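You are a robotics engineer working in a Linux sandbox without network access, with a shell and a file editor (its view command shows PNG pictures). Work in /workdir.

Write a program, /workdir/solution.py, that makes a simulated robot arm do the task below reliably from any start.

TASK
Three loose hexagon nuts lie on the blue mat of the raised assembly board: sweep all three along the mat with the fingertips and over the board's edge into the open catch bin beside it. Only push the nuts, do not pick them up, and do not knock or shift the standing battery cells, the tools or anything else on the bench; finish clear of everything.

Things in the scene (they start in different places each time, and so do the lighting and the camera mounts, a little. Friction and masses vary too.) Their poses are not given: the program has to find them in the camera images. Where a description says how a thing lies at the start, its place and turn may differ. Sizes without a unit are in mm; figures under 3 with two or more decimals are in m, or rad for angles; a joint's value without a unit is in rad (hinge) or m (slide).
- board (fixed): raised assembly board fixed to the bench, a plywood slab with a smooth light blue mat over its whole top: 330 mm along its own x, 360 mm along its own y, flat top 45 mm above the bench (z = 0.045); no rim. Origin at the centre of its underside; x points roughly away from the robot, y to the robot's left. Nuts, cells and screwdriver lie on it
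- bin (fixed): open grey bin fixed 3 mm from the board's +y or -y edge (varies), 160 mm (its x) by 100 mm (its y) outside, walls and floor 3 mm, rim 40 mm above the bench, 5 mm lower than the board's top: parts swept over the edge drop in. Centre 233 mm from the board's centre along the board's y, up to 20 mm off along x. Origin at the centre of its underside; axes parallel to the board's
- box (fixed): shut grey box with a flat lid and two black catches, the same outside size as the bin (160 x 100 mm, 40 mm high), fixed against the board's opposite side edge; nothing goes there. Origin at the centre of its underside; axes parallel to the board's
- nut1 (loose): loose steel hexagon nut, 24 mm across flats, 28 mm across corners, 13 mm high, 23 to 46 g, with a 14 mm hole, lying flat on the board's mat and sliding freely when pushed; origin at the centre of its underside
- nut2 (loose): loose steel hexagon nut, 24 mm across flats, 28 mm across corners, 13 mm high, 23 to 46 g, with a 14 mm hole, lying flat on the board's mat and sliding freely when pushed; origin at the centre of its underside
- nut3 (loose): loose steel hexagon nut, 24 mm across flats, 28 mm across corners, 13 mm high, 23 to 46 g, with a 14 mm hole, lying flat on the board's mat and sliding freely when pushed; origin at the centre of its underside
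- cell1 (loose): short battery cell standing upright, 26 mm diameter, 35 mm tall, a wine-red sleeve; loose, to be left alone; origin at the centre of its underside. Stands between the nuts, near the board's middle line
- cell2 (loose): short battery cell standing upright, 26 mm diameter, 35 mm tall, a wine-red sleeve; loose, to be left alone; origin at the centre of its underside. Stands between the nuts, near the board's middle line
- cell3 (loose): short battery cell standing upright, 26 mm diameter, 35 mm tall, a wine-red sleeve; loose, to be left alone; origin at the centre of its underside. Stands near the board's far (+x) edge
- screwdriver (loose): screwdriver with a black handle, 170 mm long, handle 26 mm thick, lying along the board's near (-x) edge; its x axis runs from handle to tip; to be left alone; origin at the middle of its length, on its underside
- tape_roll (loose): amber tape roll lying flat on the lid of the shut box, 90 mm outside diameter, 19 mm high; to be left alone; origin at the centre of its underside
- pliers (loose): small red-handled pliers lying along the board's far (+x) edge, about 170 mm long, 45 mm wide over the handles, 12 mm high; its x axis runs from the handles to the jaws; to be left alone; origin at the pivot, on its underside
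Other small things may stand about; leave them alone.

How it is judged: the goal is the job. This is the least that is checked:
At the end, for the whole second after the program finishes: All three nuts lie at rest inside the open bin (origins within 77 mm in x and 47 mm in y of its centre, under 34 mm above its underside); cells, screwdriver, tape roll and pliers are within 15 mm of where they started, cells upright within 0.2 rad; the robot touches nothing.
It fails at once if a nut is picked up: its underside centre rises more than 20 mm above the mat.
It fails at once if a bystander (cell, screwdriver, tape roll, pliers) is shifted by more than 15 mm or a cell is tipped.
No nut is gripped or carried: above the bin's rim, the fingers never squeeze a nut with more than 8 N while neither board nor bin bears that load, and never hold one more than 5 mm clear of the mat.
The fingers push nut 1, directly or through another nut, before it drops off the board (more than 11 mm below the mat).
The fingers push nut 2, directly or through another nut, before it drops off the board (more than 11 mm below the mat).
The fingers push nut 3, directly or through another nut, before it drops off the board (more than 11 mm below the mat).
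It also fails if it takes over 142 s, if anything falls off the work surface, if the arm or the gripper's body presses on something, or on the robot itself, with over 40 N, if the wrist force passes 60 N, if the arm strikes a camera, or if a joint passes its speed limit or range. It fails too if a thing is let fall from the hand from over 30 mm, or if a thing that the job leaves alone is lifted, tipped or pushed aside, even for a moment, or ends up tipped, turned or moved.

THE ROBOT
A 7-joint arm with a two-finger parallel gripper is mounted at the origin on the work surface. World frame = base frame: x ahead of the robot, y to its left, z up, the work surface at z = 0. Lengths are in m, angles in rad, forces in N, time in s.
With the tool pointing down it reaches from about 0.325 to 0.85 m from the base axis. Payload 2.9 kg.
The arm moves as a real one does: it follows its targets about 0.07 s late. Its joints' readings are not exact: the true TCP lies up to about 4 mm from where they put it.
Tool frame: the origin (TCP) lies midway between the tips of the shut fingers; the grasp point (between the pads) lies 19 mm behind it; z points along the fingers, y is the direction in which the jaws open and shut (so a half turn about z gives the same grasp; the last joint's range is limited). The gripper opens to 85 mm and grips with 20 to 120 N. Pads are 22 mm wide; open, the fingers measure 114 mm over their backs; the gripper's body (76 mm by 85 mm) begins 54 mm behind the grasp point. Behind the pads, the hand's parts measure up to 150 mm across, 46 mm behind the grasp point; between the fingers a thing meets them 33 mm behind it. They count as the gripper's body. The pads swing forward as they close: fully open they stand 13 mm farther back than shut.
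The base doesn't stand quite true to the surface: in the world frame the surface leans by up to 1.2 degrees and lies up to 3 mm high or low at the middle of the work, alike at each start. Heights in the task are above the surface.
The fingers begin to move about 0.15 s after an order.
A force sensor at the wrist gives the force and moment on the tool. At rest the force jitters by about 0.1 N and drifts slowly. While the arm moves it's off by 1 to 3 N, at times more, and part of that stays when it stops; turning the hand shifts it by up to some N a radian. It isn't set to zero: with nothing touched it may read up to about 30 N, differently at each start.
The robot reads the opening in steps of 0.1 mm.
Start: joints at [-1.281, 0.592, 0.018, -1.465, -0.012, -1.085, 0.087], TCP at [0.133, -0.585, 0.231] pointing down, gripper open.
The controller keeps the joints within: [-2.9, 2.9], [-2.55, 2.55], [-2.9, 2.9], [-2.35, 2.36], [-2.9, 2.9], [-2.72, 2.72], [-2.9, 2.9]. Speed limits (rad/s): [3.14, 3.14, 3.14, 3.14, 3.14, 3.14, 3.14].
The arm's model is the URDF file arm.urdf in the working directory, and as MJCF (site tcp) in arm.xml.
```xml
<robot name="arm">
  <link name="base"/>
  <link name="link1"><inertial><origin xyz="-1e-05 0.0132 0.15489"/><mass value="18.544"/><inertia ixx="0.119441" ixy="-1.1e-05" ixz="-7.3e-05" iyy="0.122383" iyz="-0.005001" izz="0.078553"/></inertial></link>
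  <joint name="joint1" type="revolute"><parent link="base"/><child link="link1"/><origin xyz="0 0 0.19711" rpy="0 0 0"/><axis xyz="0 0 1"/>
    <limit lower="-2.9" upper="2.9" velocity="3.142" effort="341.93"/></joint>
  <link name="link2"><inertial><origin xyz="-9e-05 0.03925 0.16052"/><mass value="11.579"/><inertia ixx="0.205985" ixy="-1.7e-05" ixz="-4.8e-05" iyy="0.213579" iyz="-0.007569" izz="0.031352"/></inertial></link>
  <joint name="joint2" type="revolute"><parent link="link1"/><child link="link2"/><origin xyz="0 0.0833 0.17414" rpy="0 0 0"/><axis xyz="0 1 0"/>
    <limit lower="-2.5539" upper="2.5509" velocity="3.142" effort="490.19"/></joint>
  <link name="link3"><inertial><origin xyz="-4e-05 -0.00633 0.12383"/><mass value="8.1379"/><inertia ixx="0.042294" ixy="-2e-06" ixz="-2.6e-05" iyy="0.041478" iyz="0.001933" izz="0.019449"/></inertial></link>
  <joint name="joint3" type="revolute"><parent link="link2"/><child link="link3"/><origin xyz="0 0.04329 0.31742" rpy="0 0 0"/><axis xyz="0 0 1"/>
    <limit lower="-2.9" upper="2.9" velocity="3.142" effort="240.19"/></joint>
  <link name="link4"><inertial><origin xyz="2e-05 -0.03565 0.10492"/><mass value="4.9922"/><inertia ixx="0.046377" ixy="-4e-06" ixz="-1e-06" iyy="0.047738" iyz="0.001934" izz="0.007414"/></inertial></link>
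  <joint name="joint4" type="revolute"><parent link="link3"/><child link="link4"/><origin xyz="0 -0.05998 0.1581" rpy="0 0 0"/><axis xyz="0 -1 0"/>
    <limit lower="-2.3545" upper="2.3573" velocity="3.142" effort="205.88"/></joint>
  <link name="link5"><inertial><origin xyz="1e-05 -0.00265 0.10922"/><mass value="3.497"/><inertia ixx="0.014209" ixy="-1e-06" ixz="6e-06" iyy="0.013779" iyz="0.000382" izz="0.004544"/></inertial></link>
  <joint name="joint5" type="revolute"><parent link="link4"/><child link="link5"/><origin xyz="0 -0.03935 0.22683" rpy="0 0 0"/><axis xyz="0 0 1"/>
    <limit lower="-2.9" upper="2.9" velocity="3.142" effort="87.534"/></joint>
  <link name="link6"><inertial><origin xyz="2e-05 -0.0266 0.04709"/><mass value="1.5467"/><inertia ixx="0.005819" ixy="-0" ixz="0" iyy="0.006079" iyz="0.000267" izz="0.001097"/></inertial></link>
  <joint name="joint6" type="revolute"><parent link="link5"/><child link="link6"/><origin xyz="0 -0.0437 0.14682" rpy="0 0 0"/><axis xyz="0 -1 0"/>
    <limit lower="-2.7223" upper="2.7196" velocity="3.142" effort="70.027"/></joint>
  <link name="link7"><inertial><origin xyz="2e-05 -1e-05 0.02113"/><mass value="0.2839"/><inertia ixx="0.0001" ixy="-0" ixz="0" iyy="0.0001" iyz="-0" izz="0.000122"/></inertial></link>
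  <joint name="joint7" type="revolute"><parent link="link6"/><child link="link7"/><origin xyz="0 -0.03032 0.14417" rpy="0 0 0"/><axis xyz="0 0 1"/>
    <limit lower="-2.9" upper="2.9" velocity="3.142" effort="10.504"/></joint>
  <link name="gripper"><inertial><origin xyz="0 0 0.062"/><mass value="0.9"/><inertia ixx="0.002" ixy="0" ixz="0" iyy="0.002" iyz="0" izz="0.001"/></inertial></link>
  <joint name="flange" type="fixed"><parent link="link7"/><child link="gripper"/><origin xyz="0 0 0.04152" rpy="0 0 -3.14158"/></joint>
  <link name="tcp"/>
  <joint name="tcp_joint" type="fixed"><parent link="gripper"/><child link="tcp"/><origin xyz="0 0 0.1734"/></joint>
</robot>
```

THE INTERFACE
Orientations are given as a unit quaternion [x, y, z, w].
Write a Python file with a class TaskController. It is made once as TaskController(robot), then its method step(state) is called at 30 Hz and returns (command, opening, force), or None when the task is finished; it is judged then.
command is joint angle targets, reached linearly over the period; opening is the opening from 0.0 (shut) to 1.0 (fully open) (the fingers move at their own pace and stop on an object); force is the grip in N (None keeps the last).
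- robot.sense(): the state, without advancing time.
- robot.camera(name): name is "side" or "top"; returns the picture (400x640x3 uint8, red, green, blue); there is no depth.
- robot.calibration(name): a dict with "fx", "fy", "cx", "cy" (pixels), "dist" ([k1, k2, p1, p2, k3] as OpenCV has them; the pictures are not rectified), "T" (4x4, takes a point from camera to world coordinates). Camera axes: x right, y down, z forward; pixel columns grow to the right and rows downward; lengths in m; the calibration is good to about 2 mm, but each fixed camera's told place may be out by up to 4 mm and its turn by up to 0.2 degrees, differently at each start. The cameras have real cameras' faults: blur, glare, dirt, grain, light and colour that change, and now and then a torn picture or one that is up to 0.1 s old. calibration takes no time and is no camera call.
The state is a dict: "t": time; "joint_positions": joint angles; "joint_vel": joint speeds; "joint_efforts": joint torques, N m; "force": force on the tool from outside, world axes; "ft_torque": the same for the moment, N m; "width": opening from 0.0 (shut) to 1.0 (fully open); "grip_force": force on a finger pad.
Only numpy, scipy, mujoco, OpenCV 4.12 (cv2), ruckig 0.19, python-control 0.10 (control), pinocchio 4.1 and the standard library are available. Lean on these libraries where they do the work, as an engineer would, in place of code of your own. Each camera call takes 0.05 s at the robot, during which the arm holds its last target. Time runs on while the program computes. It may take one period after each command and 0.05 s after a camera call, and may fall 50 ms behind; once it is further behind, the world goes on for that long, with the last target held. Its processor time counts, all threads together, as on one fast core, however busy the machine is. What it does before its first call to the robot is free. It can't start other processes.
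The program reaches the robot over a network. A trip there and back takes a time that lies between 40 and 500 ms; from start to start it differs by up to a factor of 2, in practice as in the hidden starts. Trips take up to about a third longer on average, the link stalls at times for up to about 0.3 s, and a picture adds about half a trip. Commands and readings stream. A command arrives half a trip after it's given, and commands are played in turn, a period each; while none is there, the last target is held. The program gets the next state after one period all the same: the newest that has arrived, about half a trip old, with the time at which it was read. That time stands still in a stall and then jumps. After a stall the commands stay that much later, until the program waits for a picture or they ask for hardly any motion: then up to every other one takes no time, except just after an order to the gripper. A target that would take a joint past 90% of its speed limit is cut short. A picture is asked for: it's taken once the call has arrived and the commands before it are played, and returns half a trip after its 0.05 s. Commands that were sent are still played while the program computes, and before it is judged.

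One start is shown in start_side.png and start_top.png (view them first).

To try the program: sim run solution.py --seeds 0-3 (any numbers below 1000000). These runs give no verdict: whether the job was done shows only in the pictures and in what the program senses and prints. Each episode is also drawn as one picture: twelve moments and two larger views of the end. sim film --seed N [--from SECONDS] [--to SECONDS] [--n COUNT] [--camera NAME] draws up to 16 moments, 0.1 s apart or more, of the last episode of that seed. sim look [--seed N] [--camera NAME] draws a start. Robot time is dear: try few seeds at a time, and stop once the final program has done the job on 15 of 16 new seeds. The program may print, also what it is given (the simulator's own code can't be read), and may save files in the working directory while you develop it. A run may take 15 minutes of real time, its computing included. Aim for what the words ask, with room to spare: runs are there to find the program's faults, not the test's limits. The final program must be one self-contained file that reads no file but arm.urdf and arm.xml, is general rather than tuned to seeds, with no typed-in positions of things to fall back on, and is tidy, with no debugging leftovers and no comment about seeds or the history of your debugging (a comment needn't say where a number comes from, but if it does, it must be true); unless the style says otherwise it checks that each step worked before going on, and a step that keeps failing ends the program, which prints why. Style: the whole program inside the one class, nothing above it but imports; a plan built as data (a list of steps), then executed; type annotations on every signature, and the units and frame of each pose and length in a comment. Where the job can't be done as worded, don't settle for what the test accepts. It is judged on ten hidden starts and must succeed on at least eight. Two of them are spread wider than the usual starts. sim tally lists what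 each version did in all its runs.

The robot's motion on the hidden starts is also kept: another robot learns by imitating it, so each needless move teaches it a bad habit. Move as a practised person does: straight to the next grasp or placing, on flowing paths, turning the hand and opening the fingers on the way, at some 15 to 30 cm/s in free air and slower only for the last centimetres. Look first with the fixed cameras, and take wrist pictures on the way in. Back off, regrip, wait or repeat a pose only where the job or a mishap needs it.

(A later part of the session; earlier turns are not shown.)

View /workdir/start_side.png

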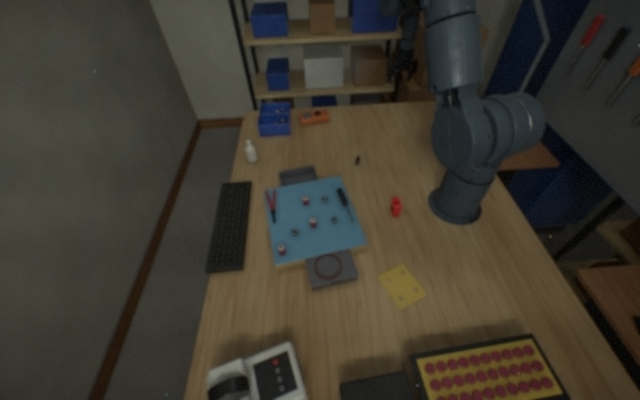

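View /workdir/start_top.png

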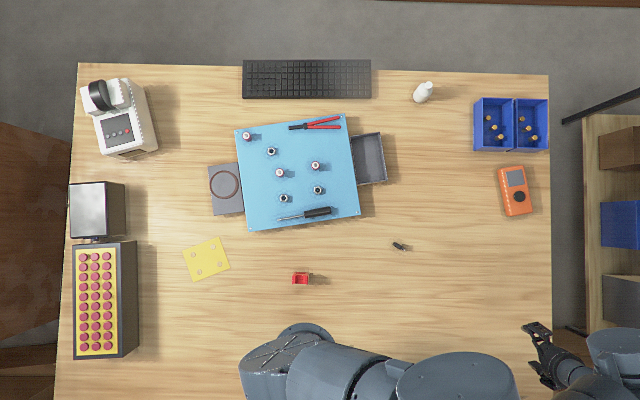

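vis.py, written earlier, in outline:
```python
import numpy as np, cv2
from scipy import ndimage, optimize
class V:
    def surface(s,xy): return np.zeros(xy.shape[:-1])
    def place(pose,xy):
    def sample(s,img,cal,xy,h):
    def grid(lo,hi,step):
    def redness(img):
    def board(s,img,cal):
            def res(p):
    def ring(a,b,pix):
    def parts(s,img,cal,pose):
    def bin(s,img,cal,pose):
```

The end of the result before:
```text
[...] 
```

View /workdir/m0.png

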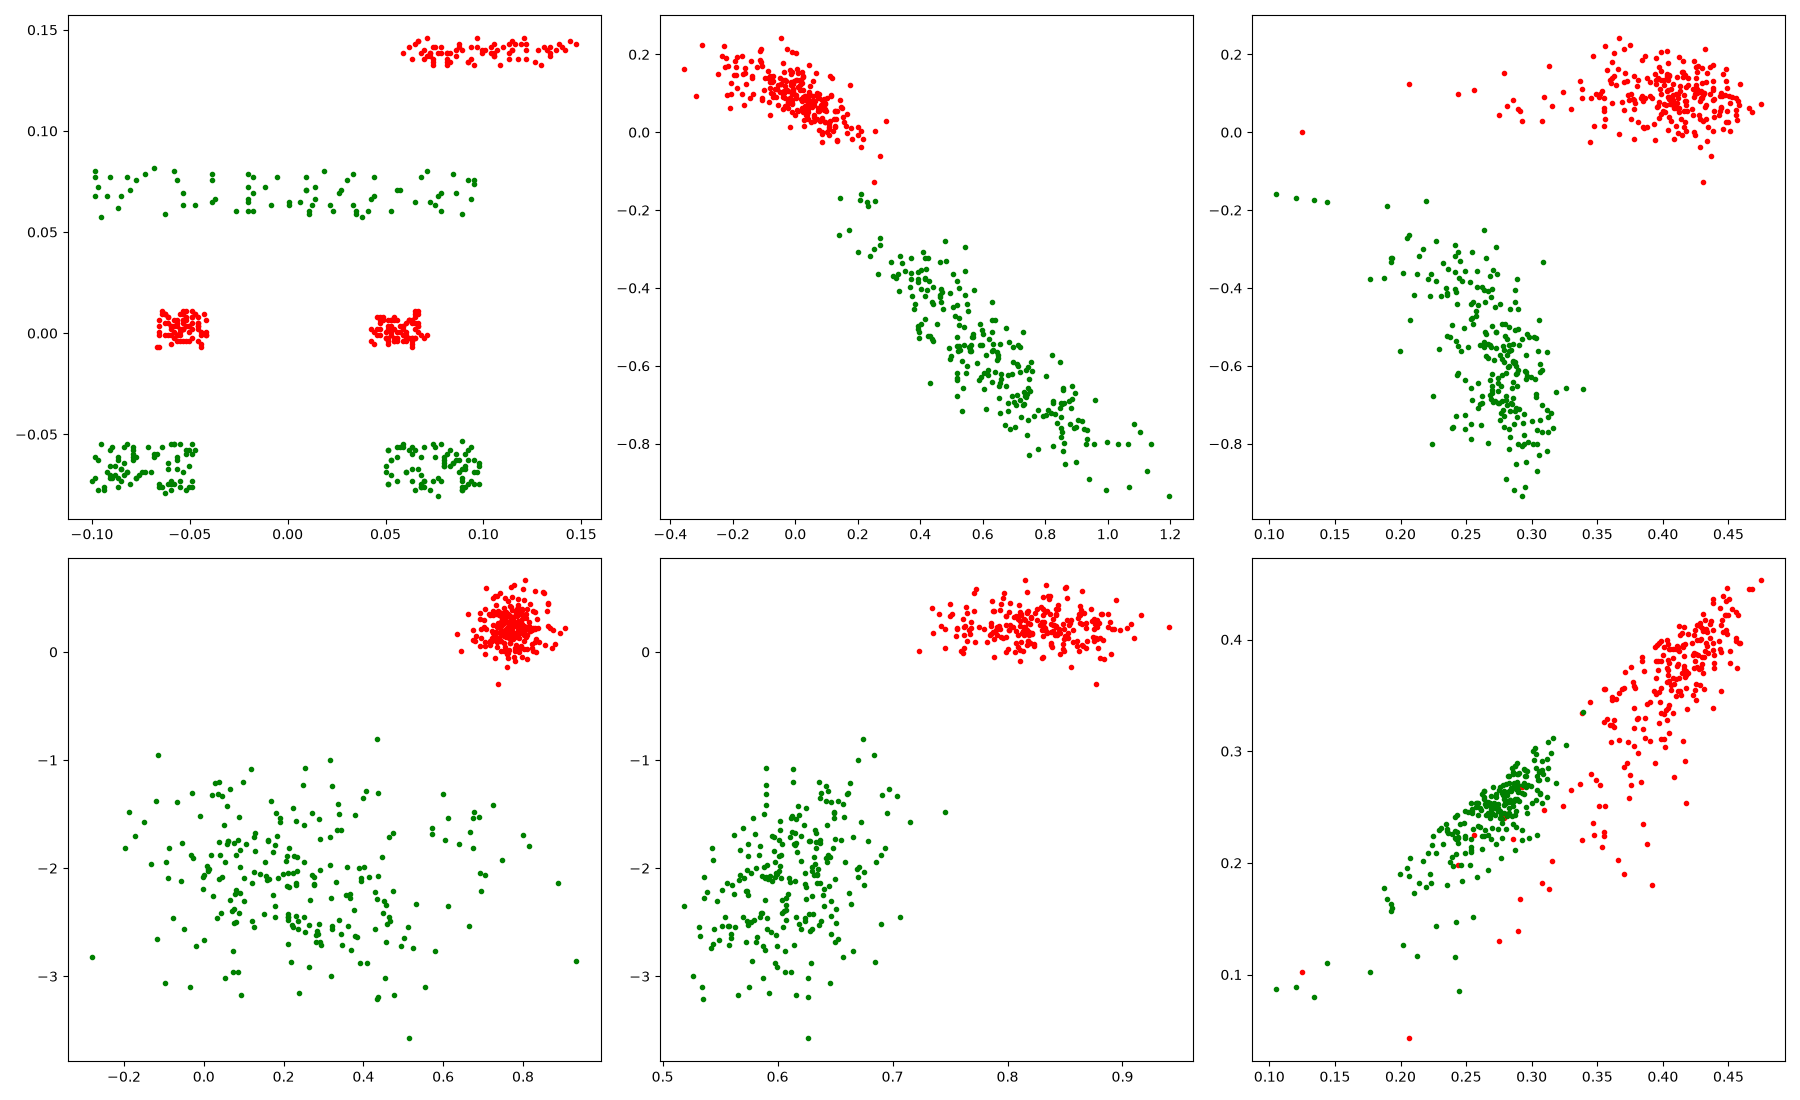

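```bash
cd /workdir; cat > probe_body.py <<'E'
import mujoco, pickle, time
from scipy.spatial.transform import Rotation as Ro
class TaskController(V):
    def __init__(s,robot):
        s.r=robot; s.m=mujoco.MjModel.from_xml_path('arm.xml'); s.d=mujoco.MjData(s.m)
        s.cal={n:robot.calibration(n) for n in('top','side')}
        s.D={'cal':s.cal,'log':[],'pics':[]}
        s.im={n:robot.camera(n) for n in s.cal}; s.D['im']=s.im
        s.b={n:s.board(s.im[n],s.cal[n]) for n in s.cal}; print(s.b); s.D['b']=s.b
        s.g=s.run(); s.q=None; s.k=-1
    def fk(s,q):
        s.d.qpos[:]=q; mujoco.mj_kinematics(s.m,s.d); mujoco.mj_comPos(s.m,s.d)
        return s.d.site_xpos[0].copy(),s.d.site_xmat[0].reshape(3,3).copy()
    def ik(s,p,yaw):
        R=Ro.from_euler('z',yaw).as_matrix()@np.diag([1,-1,-1.]); q=s.q.copy(); J=np.zeros((6,7))
        for i in range(4):
            a,b=s.fk(q); mujoco.mj_jacSite(s.m,s.d,J[:3],J[3:],0)
            e=np.r_[p-a,Ro.from_matrix(R@b.T).as_rotvec()]
            q[[0,1,3,4,5,6]]+=np.linalg.solve(J[:,[0,1,3,4,5,6]],e)
        s.q=q; s.p=p.copy(); s.yaw=yaw; return q
    def mv(s,p,yaw,v=0.25):
        p0,y0=s.p,s.yaw; n=int(30*max(.5,1.5*np.linalg.norm(p-p0)/v))
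        for i in range(1,n+1):
            u=i/n;u=u*u*(3-2*u); yield s.ik(p0+(p-p0)*u,y0+(yaw-y0)*u)
    def run(s):
        s.q=s.st['joint_positions'].copy(); s.p,R=s.fk(s.q); s.yaw=np.arctan2(R[1,0],R[0,0]); print('yaw',s.yaw,s.p)
        pose=s.b['top'][0]; yaw=pose[2]+np.pi/2; yaw+=np.pi*round((s.yaw-yaw)/np.pi)
        for k,xy in enumerate([(-.09,-.15),(.08,-.15),(.08,.15),(-.09,.15)]):
            w=s.place(pose,np.array(xy))
            yield from s.mv(np.r_[w,.125],yaw)
            yield from s.mv(np.r_[w,.056],yaw,.15)
            for i in range(14): yield s.q
            s.D['pics'].append((s.q.copy(),s.r.camera('side'),s.r.camera('top')))
            for i in range(3): yield s.q
            f0=s.st['force'][2]; s.k=k
            while s.st['force'][2]-f0<2.5 and s.p[2]>.032: yield s.ik(s.p-[0,0,.004/30],yaw)
            yield from s.mv(s.p+[0,0,.004],yaw)
            s.k=-1
            yield from s.mv(np.r_[w,.125],yaw)
        pickle.dump(s.D,open('data/p%d.pkl'%time.time_ns(),'wb'))
    def step(s,st):
        s.st=st; q=next(s.g,None)
        if q is None: return None
        s.D['log'].append([st['t'],s.k,*s.fk(st['joint_positions'])[0],*s.p,*st['force'],st['width']])
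        return q,0.22,20
E
cat vis.py probe_body.py > probe.py; sim run probe.py --seeds 3-4
cat > ap.py <<'E'
import pickle,glob,numpy as np,matplotlib.pyplot as p
fs=sorted(glob.glob('data/p*'))
f,a=p.subplots(len(fs),3,figsize=(18,4*len(fs)))
for i,fn in enumerate(fs):
    D=pickle.load(open(fn,'rb'));L=np.array(D['log'])
    a[i,0].plot(L[:,0],L[:,8:11]);
    for k in range(4):
        M=L[L[:,1]==k]; a[i,1].plot(M[:,4]*1e3,M[:,10]-M[0,10],'.-')
    a[i,2].plot(L[:,4]);a[i,2].plot(L[:,7]);a[i,2].set_ylim(.03,.13);a[i,2].set_xlim(80,400)
p.tight_layout();p.savefig('m0.png')
E
python ap.py
```

View /workdir/m0.png

```text
seed 3: ran (37.41 s)
  peaks (forces smoothed over 0.04 s; joint_speed as a share of its limit): {'wrist_N': 54.14, 'joint_speed': 0.23}
  printed:
    {'top': (array([0.48564114, 0.04002048, 0.03230622]), array([0.99749326, 0.9992444 ]), array([0.875, 1.   , 1.   , 1.   ])), 'side': (array([0.48470648, 0.04301602, 0.03676618]), array([1.00541072, 1.00893248]), array([0.625, 0.875, 1.   , 0.975]))}
    yaw -1.3475177600302364 [ 0.13324246 -0.58384456  0.22518444]
seed 4: ran (41.11 s)
  peaks (forces smoothed over 0.04 s; joint_speed as a share of its limit): {'wrist_N': 46.98, 'joint_speed': 0.26}
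  printed:
    {'top': (array([ 0.58344198,  0.07785211, -0.17095676]), array([0.99208555, 0.99211568]), array([0.95 , 1.   , 1.   , 0.975])), 'side': (array([ 0.58720493,  0.08430278, -0.15818525]), array([0.99089854, 0.99948527]), array([0.7  , 1.   , 1.   , 0.925]))}
    yaw -1.3474632997963378 [ 0.13328138 -0.58384084  0.22518774]
seed 3 drawn, picture: /workdir/pics/film_4_3.png
seed 4 drawn, picture: /workdir/pics/film_4_4.png
2 run
```

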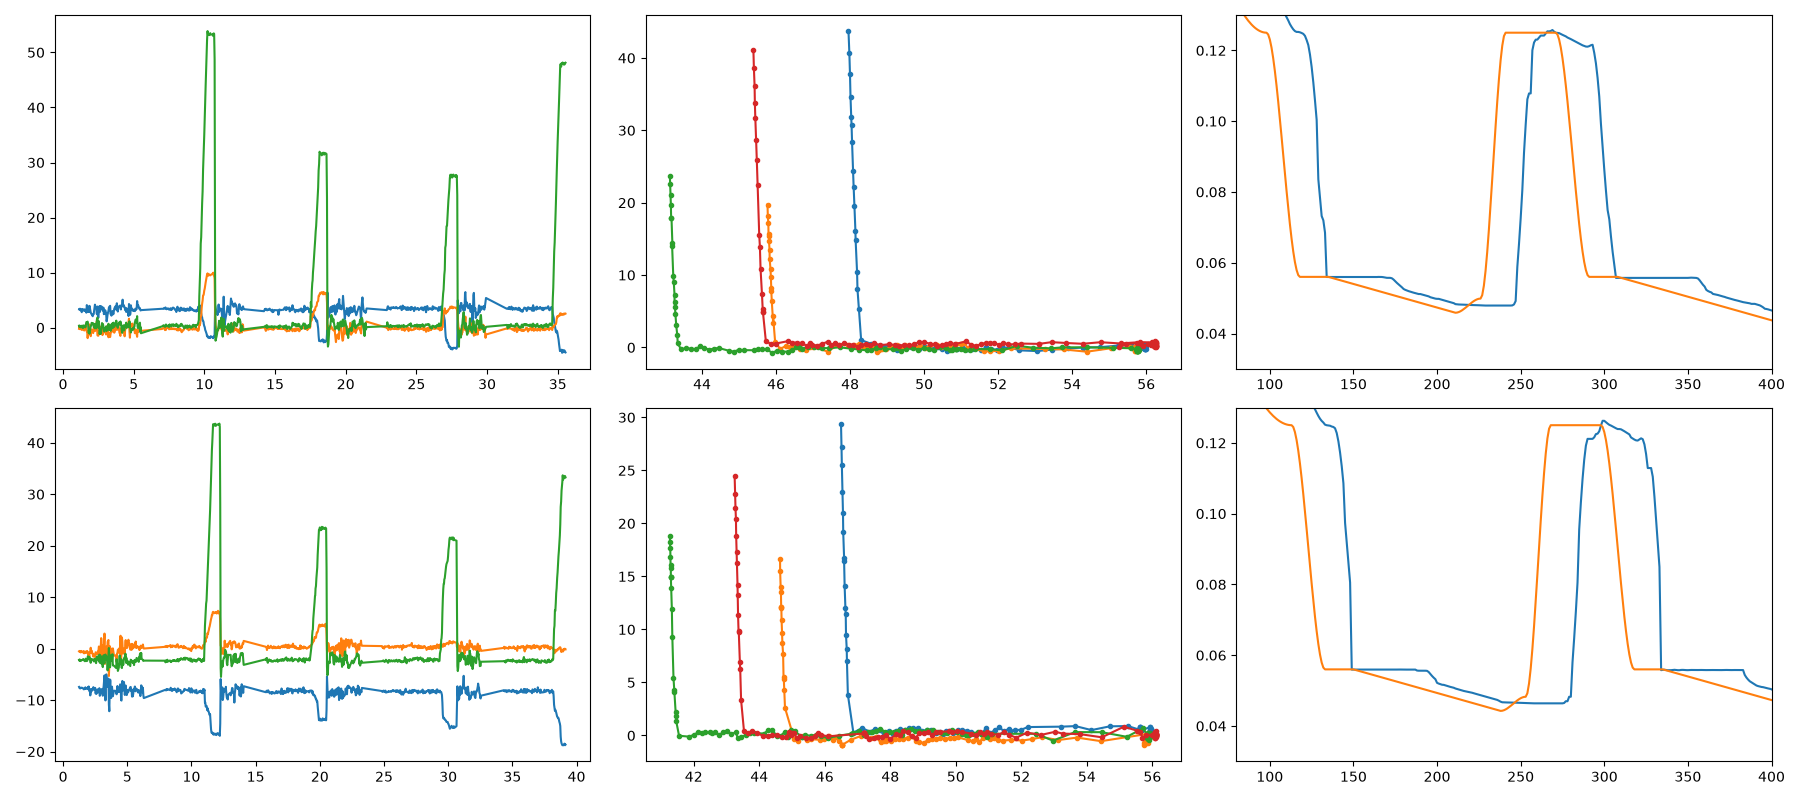

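```bash
cd /workdir; cat > ap2.py <<'E'
import pickle,glob,numpy as np,matplotlib.pyplot as p,cv2
from vis import V
np.set_printoptions(precision=4,suppress=True,linewidth=200)
fs=sorted(glob.glob('data/p*')); P=[]
f,a=p.subplots(4,1,figsize=(18,14))
for i,fn in enumerate(fs):
    D=pickle.load(open(fn,'rb'));L=np.array(D['log']); Q=[]
    for k in range(4):
        M=L[L[:,1]==k]; j=np.argmax(M[:,10]-np.median(M[:20,10])>2); Q.append(M[j,2:5])
    Q=np.array(Q);P+=list(Q); A=np.c_[np.ones(4),Q[:,0]-.55,Q[:,1]]; c=np.linalg.lstsq(A,Q[:,2])[0]; print(Q,c,A@c-Q[:,2])
    if i==0:
        a[0].plot(L[:520,0]-np.arange(520)/30)
        for ax,j in zip(a[1:],range(3)): ax.plot(L[:520,2+j],'.-');ax.plot(L[:520,5+j]); 
        a[3].set_ylim(.04,.13);a[1].set_ylim(.35,.6);a[2].set_ylim(-.2,0)
        print(L[250:300,[0,2,3,4,5,6,7,11]])
p.tight_layout();p.savefig('m0.png')
E
python ap2.py
```

View /workdir/m0.png

View /workdir/pics/film_4_3.png

```text
[[ 0.4005 -0.1126  0.0482]
 [ 0.5705 -0.108   0.0459]
 [ 0.561   0.1926  0.0433]
 [ 0.3911  0.1878  0.0456]] [ 0.0452 -0.0135 -0.0091] [ 0. -0.  0. -0.]
[[10.9333  0.3913 -0.1124  0.0725  0.4372 -0.1116  0.125   0.2205]
 [10.9667  0.3916 -0.1128  0.0806  0.4446 -0.1114  0.125   0.2205]
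 [11.0083  0.393  -0.1131  0.0911  0.4523 -0.1111  0.125   0.2205]
 [11.0417  0.3942 -0.1131  0.099   0.4603 -0.1109  0.125   0.2205]
 [11.075   0.3952 -0.1133  0.1062  0.4686 -0.1106  0.125   0.2205]
 [11.0833  0.3955 -0.1135  0.1078  0.477  -0.1103  0.125   0.2205]
 [11.0833  0.3955 -0.1135  0.1078  0.4855 -0.1101  0.125   0.2205]
 [11.1667  0.3972 -0.1139  0.12    0.494  -0.1098  0.125   0.2205]
 [11.2     0.3977 -0.1137  0.1222  0.5024 -0.1095  0.125   0.2205]
 [11.2333  0.3982 -0.1137  0.123   0.5106 -0.1093  0.125   0.2205]
 [11.2667  0.399  -0.1136  0.1231  0.5187 -0.109   0.125   0.2205]
 [11.3     0.4012 -0.1139  0.1236  0.5264 -0.1087  0.125   0.2205]
 [11.3167  0.403  -0.1141  0.1242  0.5337 -0.1085  0.125   0.2205]
 [11.3167  0.403  -0.1141  0.1242  0.5406 -0.1083  0.125   0.2205]
 [11.3167  0.403  -0.1141  0.1242  0.547  -0.1081  0.125   0.2205]
 [11.3333  0.4051 -0.1143  0.1248  0.5528 -0.1079  0.125   0.2205]
 [11.3667  0.4088 -0.1143  0.1254  0.5579 -0.1077  0.125   0.2205]
 [11.4     0.4105 -0.1142  0.1254  0.5622 -0.1076  0.125   0.2205]
 [11.4333  0.4132 -0.1142  0.1255  0.5657 -0.1075  0.125   0.2205]
 [11.4667  0.4183 -0.1139  0.1258  0.5683 -0.1074  0.125   0.2205]
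 [11.6167  0.4501 -0.1127  0.1253  0.5699 -0.1073  0.125   0.2205]
 [11.65    0.4581 -0.1123  0.125   0.5704 -0.1073  0.125   0.2205]
 [11.6583  0.4601 -0.1122  0.1249  0.5704 -0.1073  0.1245  0.2205]
 [11.6667  0.4621 -0.1121  0.1249  0.5704 -0.1073  0.1231  0.2205]
 [11.7     0.4704 -0.1119  0.1246  0.5704 -0.1073  0.1208  0.2205]
 [11.7333  0.4787 -0.1116  0.1244  0.5704 -0.1073  0.1178  0.2205]
 [11.7667  0.4872 -0.1113  0.1242  0.5704 -0.1073  0.1142  0.2205]
 [11.8     0.4957 -0.111   0.124   0.5704 -0.1073  0.1101  0.2205]
 [11.85    0.5081 -0.1105  0.1236  0.5704 -0.1073  0.1056  0.2205]
 [11.8833  0.5162 -0.1102  0.1234  0.5704 -0.1073  0.1007  0.2205]
 [11.9167  0.524  -0.11    0.1232  0.5704 -0.1073  0.0957  0.2205]
 [11.95    0.5314 -0.1097  0.1229  0.5704 -0.1073  0.0905  0.2205]
 [11.9833  0.5384 -0.1094  0.1227  0.5704 -0.1073  0.0853  0.2205]
 [12.0167  0.5449 -0.1092  0.1224  0.5704 -0.1073  0.0803  0.2205]
 [12.05    0.5508 -0.109   0.1222  0.5704 -0.1073  0.0754  0.2205]
 [12.0833  0.556  -0.1088  0.1219  0.5704 -0.1073  0.0709  0.2205]
 [12.1167  0.5605 -0.1086  0.1217  0.5704 -0.1073  0.0668  0.2205]
 [12.15    0.5641 -0.1085  0.1214  0.5704 -0.1073  0.0632  0.2205]
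 [12.175   0.5663 -0.1084  0.1213  0.5704 -0.1073  0.0602  0.2205]
 [12.2083  0.5683 -0.1083  0.1211  0.5704 -0.1073  0.0579  0.2205]
 [12.2417  0.5693 -0.1082  0.1211  0.5704 -0.1073  0.0565  0.2205]
 [12.275   0.5695 -0.1081  0.1212  0.5704 -0.1073  0.056   0.2205]
 [12.3083  0.5692 -0.1081  0.1215  0.5704 -0.1073  0.056   0.2205]
 [12.3417  0.5695 -0.1081  0.1216  0.5704 -0.1073  0.056   0.2205]
 [12.4083  0.5702 -0.108   0.1193  0.5704 -0.1073  0.056   0.2205]
 [12.4417  0.5721 -0.108   0.1164  0.5704 -0.1073  0.056   0.2205]
 [12.475   0.574  -0.108   0.1122  0.5704 -0.1073  0.056   0.2205]
 [12.5083  0.5743 -0.1078  0.1069  0.5704 -0.1073  0.056   0.2205]
 [12.55    0.5733 -0.1075  0.0992  0.5704 -0.1073  0.056   0.2205]
 [12.5833  0.5721 -0.1072  0.0927  0.5704 -0.1073  0.056   0.2205]]
[[ 0.4683 -0.0546  0.0467]
 [ 0.6369 -0.0843  0.0448]
 [ 0.6883  0.2114  0.0414]
 [ 0.52    0.2407  0.0434]] [ 0.0452 -0.0132 -0.0089] [ 0. -0.  0. -0.]
```

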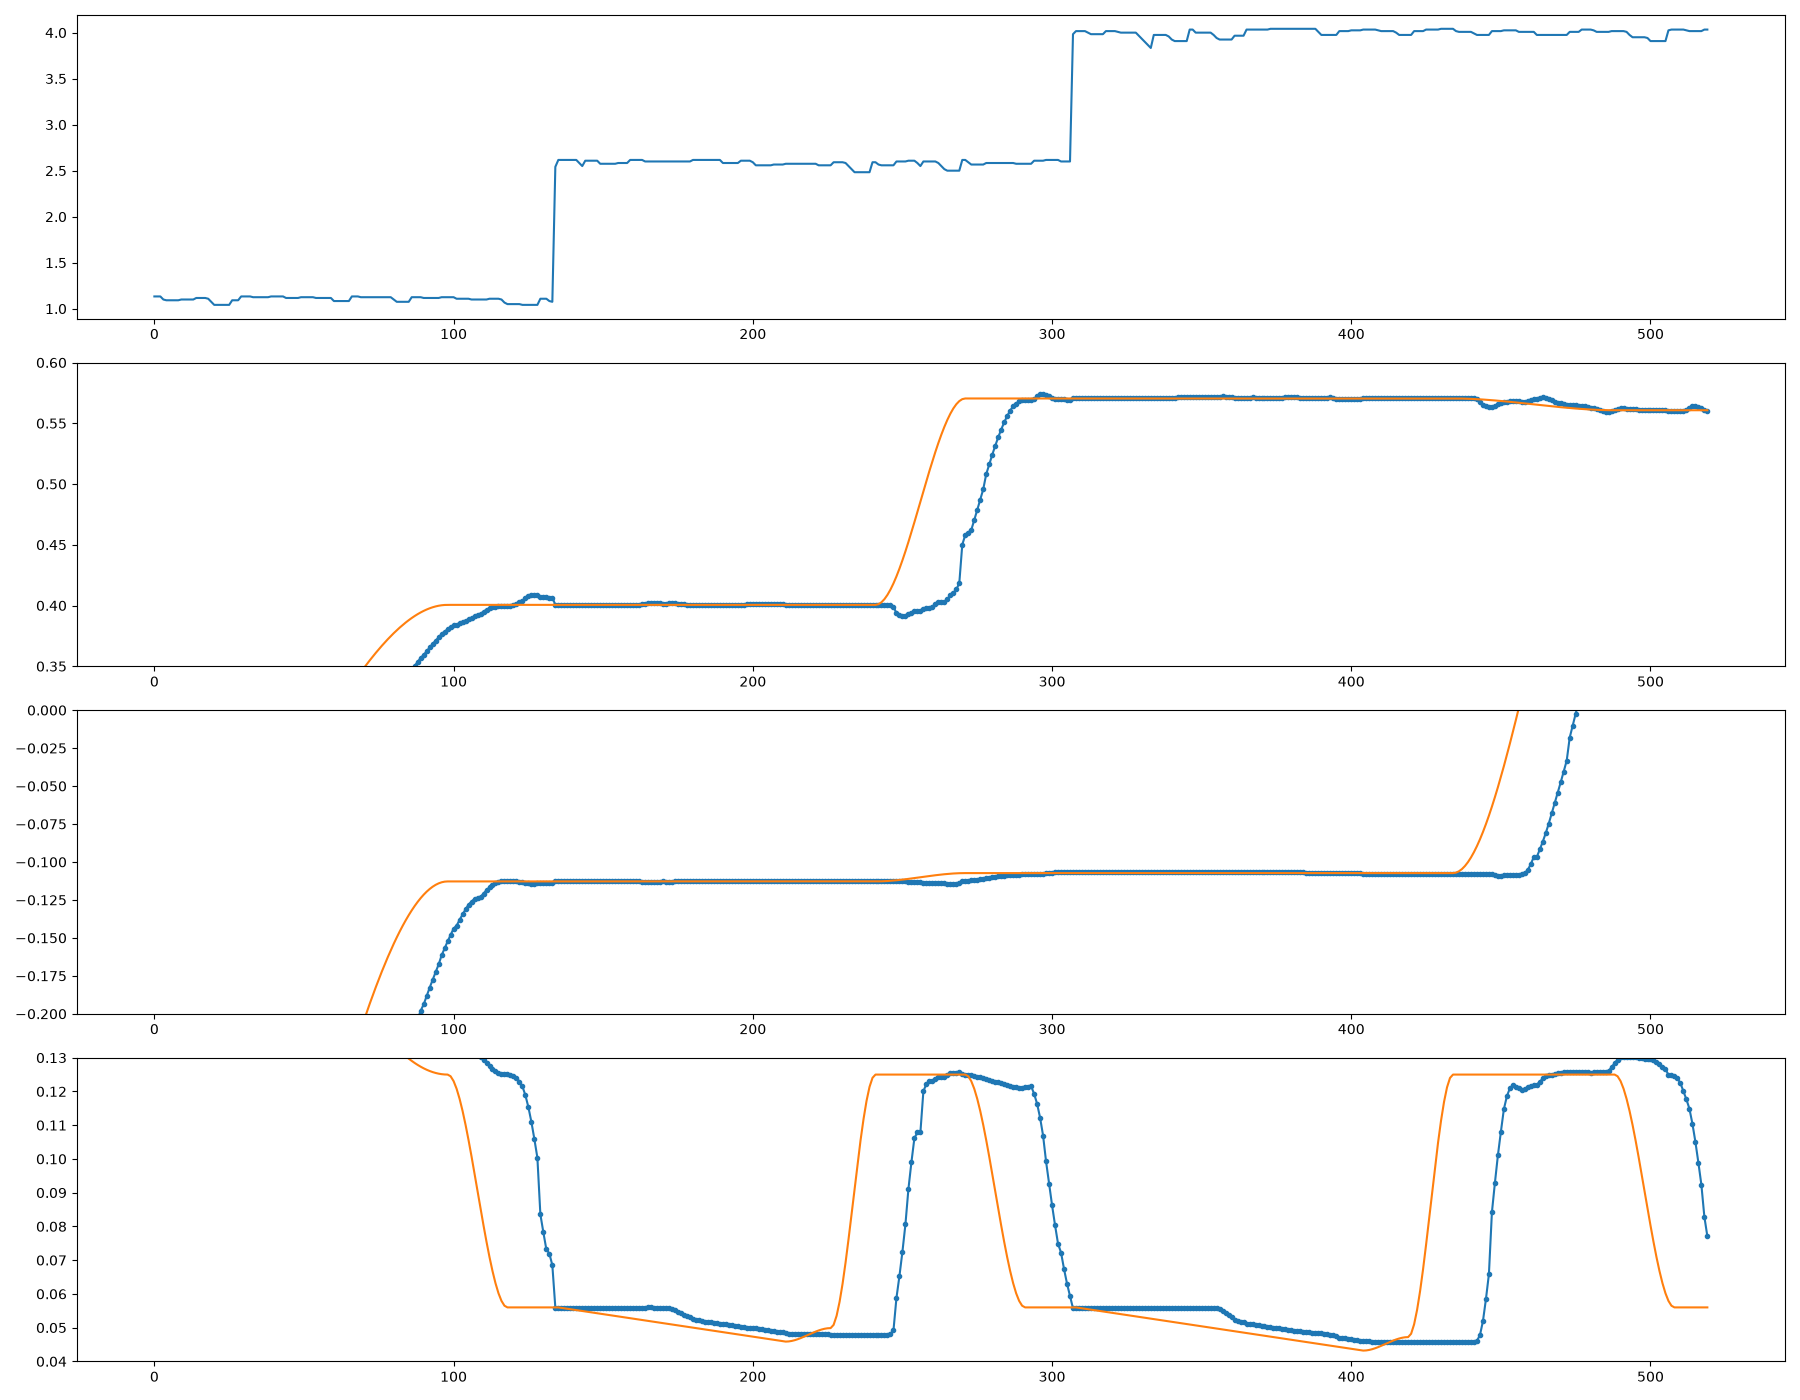

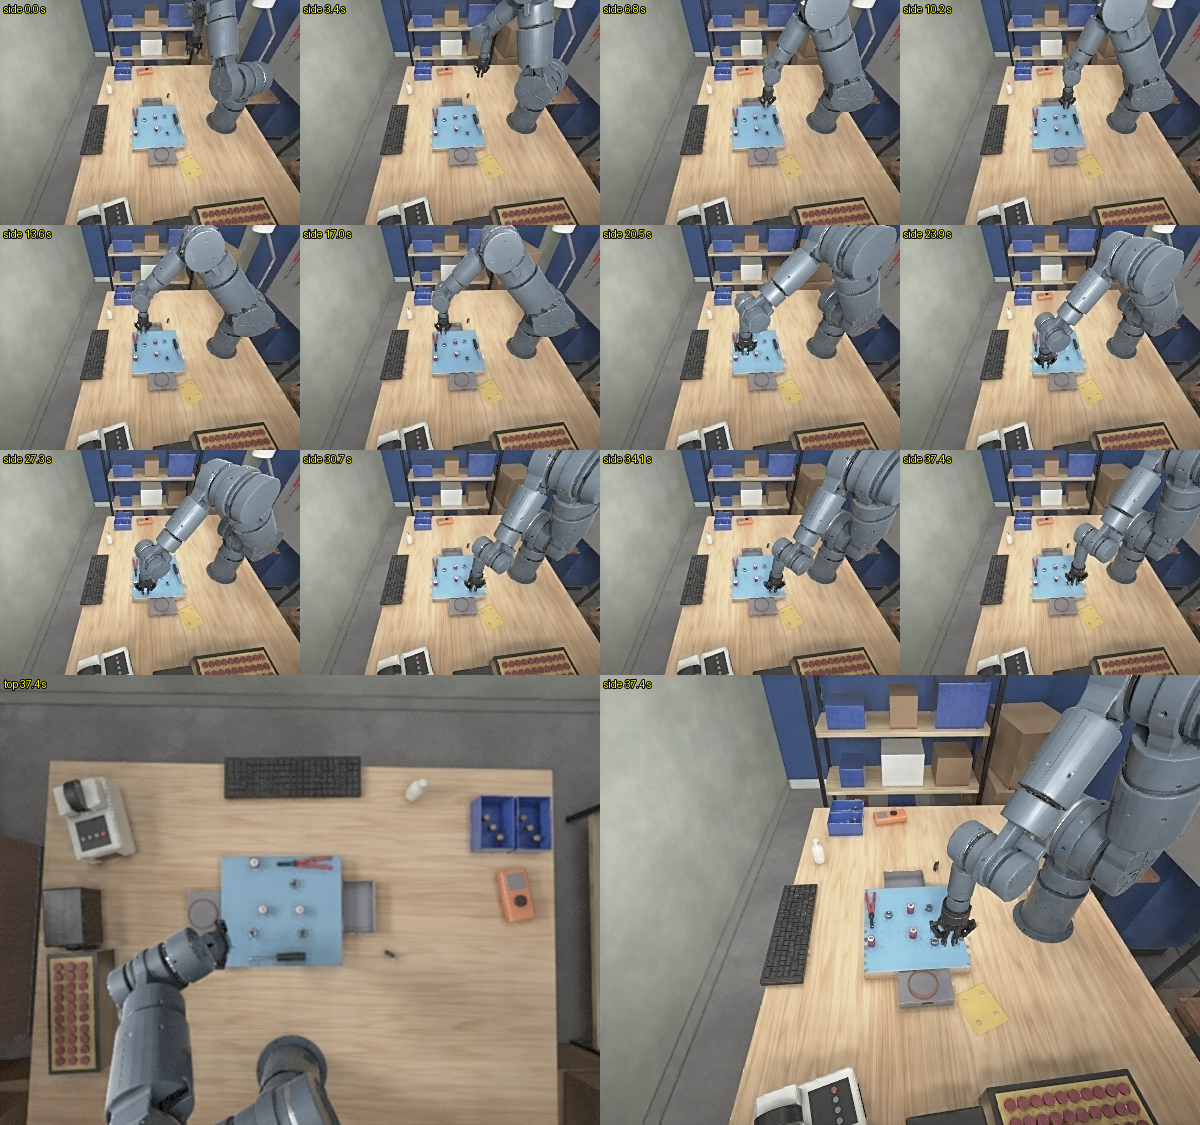

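```bash
cd /workdir; python - <<'E'
s=open('probe.py').read()
a=s.index("        pose=s.b['top'][0]; yaw"); b=s.index("    def step(s,st)")
s=s[:a]+'''        yaw=-np.pi/2
        for p,dy,v in[((.5,-.1,.16),0,.3),((.5,-.1,.11),0,.1),((.5,.2,.11),.4,.15),((.5,.2,.17),.4,.15),((.62,.1,.17),0,.25),((.62,.1,.11),0,.1),((.55,-.2,.11),-.4,.1),((.45,-.1,.11),0,.06)]:
            yield from s.mv(np.array(p),yaw+dy,v)
            for i in range(12): yield s.q
        for i in range(30): yield s.q
        pickle.dump(s.D,open('data/i%d.pkl'%time.time_ns(),'wb'))
'''+s[b:].replace("st['width']])","st['width'],*q,*st['joint_positions'],*st['joint_vel'],*st['joint_efforts']])")
s=s.replace("s.im={n:robot.camera(n) for n in s.cal}; s.D['im']=s.im","").replace("s.b={n:s.board(s.im[n],s.cal[n]) for n in s.cal}; print(s.b); s.D['b']=s.b","")
open('ident.py','w').write(s)
E
sim run ident.py --seeds 5
cat > ai.py <<'E'
import pickle,glob,numpy as np,matplotlib.pyplot as p
L=np.array(pickle.load(open(sorted(glob.glob('data/i*'))[-1],'rb'))['log'])
t=L[:,0];qc=L[:,12:19];q=L[:,19:26];tc=np.arange(len(L))/30
f,a=p.subplots(7,2,figsize=(20,18))
ds=np.arange(0,.8,.005); d=ds[np.argmin([np.std(np.interp(t-d,tc,qc[:,0])-q[:,0]) for d in ds])];print(d)
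for j in range(7):
    a[j,0].plot(t,1e3*(q[:,j]-np.interp(t-d,tc,qc[:,j])),'.-');a[j,0].plot(tc+d,np.gradient(qc[:,j])*30*20);a[j,0].grid()
    a[j,1].plot(t,L[:,33+j])
p.tight_layout();p.savefig('m0.png')
E
python ai.py
```

View /workdir/m0.png

```text
seed 5: ran (23.04 s)
  peaks (forces smoothed over 0.04 s; joint_speed as a share of its limit): {'wrist_N': 5.38, 'joint_speed': 0.24}
  printed:
    yaw -1.3474992981829925 [ 0.1332451  -0.58377645  0.22509692]
seed 5 drawn, picture: /workdir/pics/film_5_5.png
1 run
0.45
```

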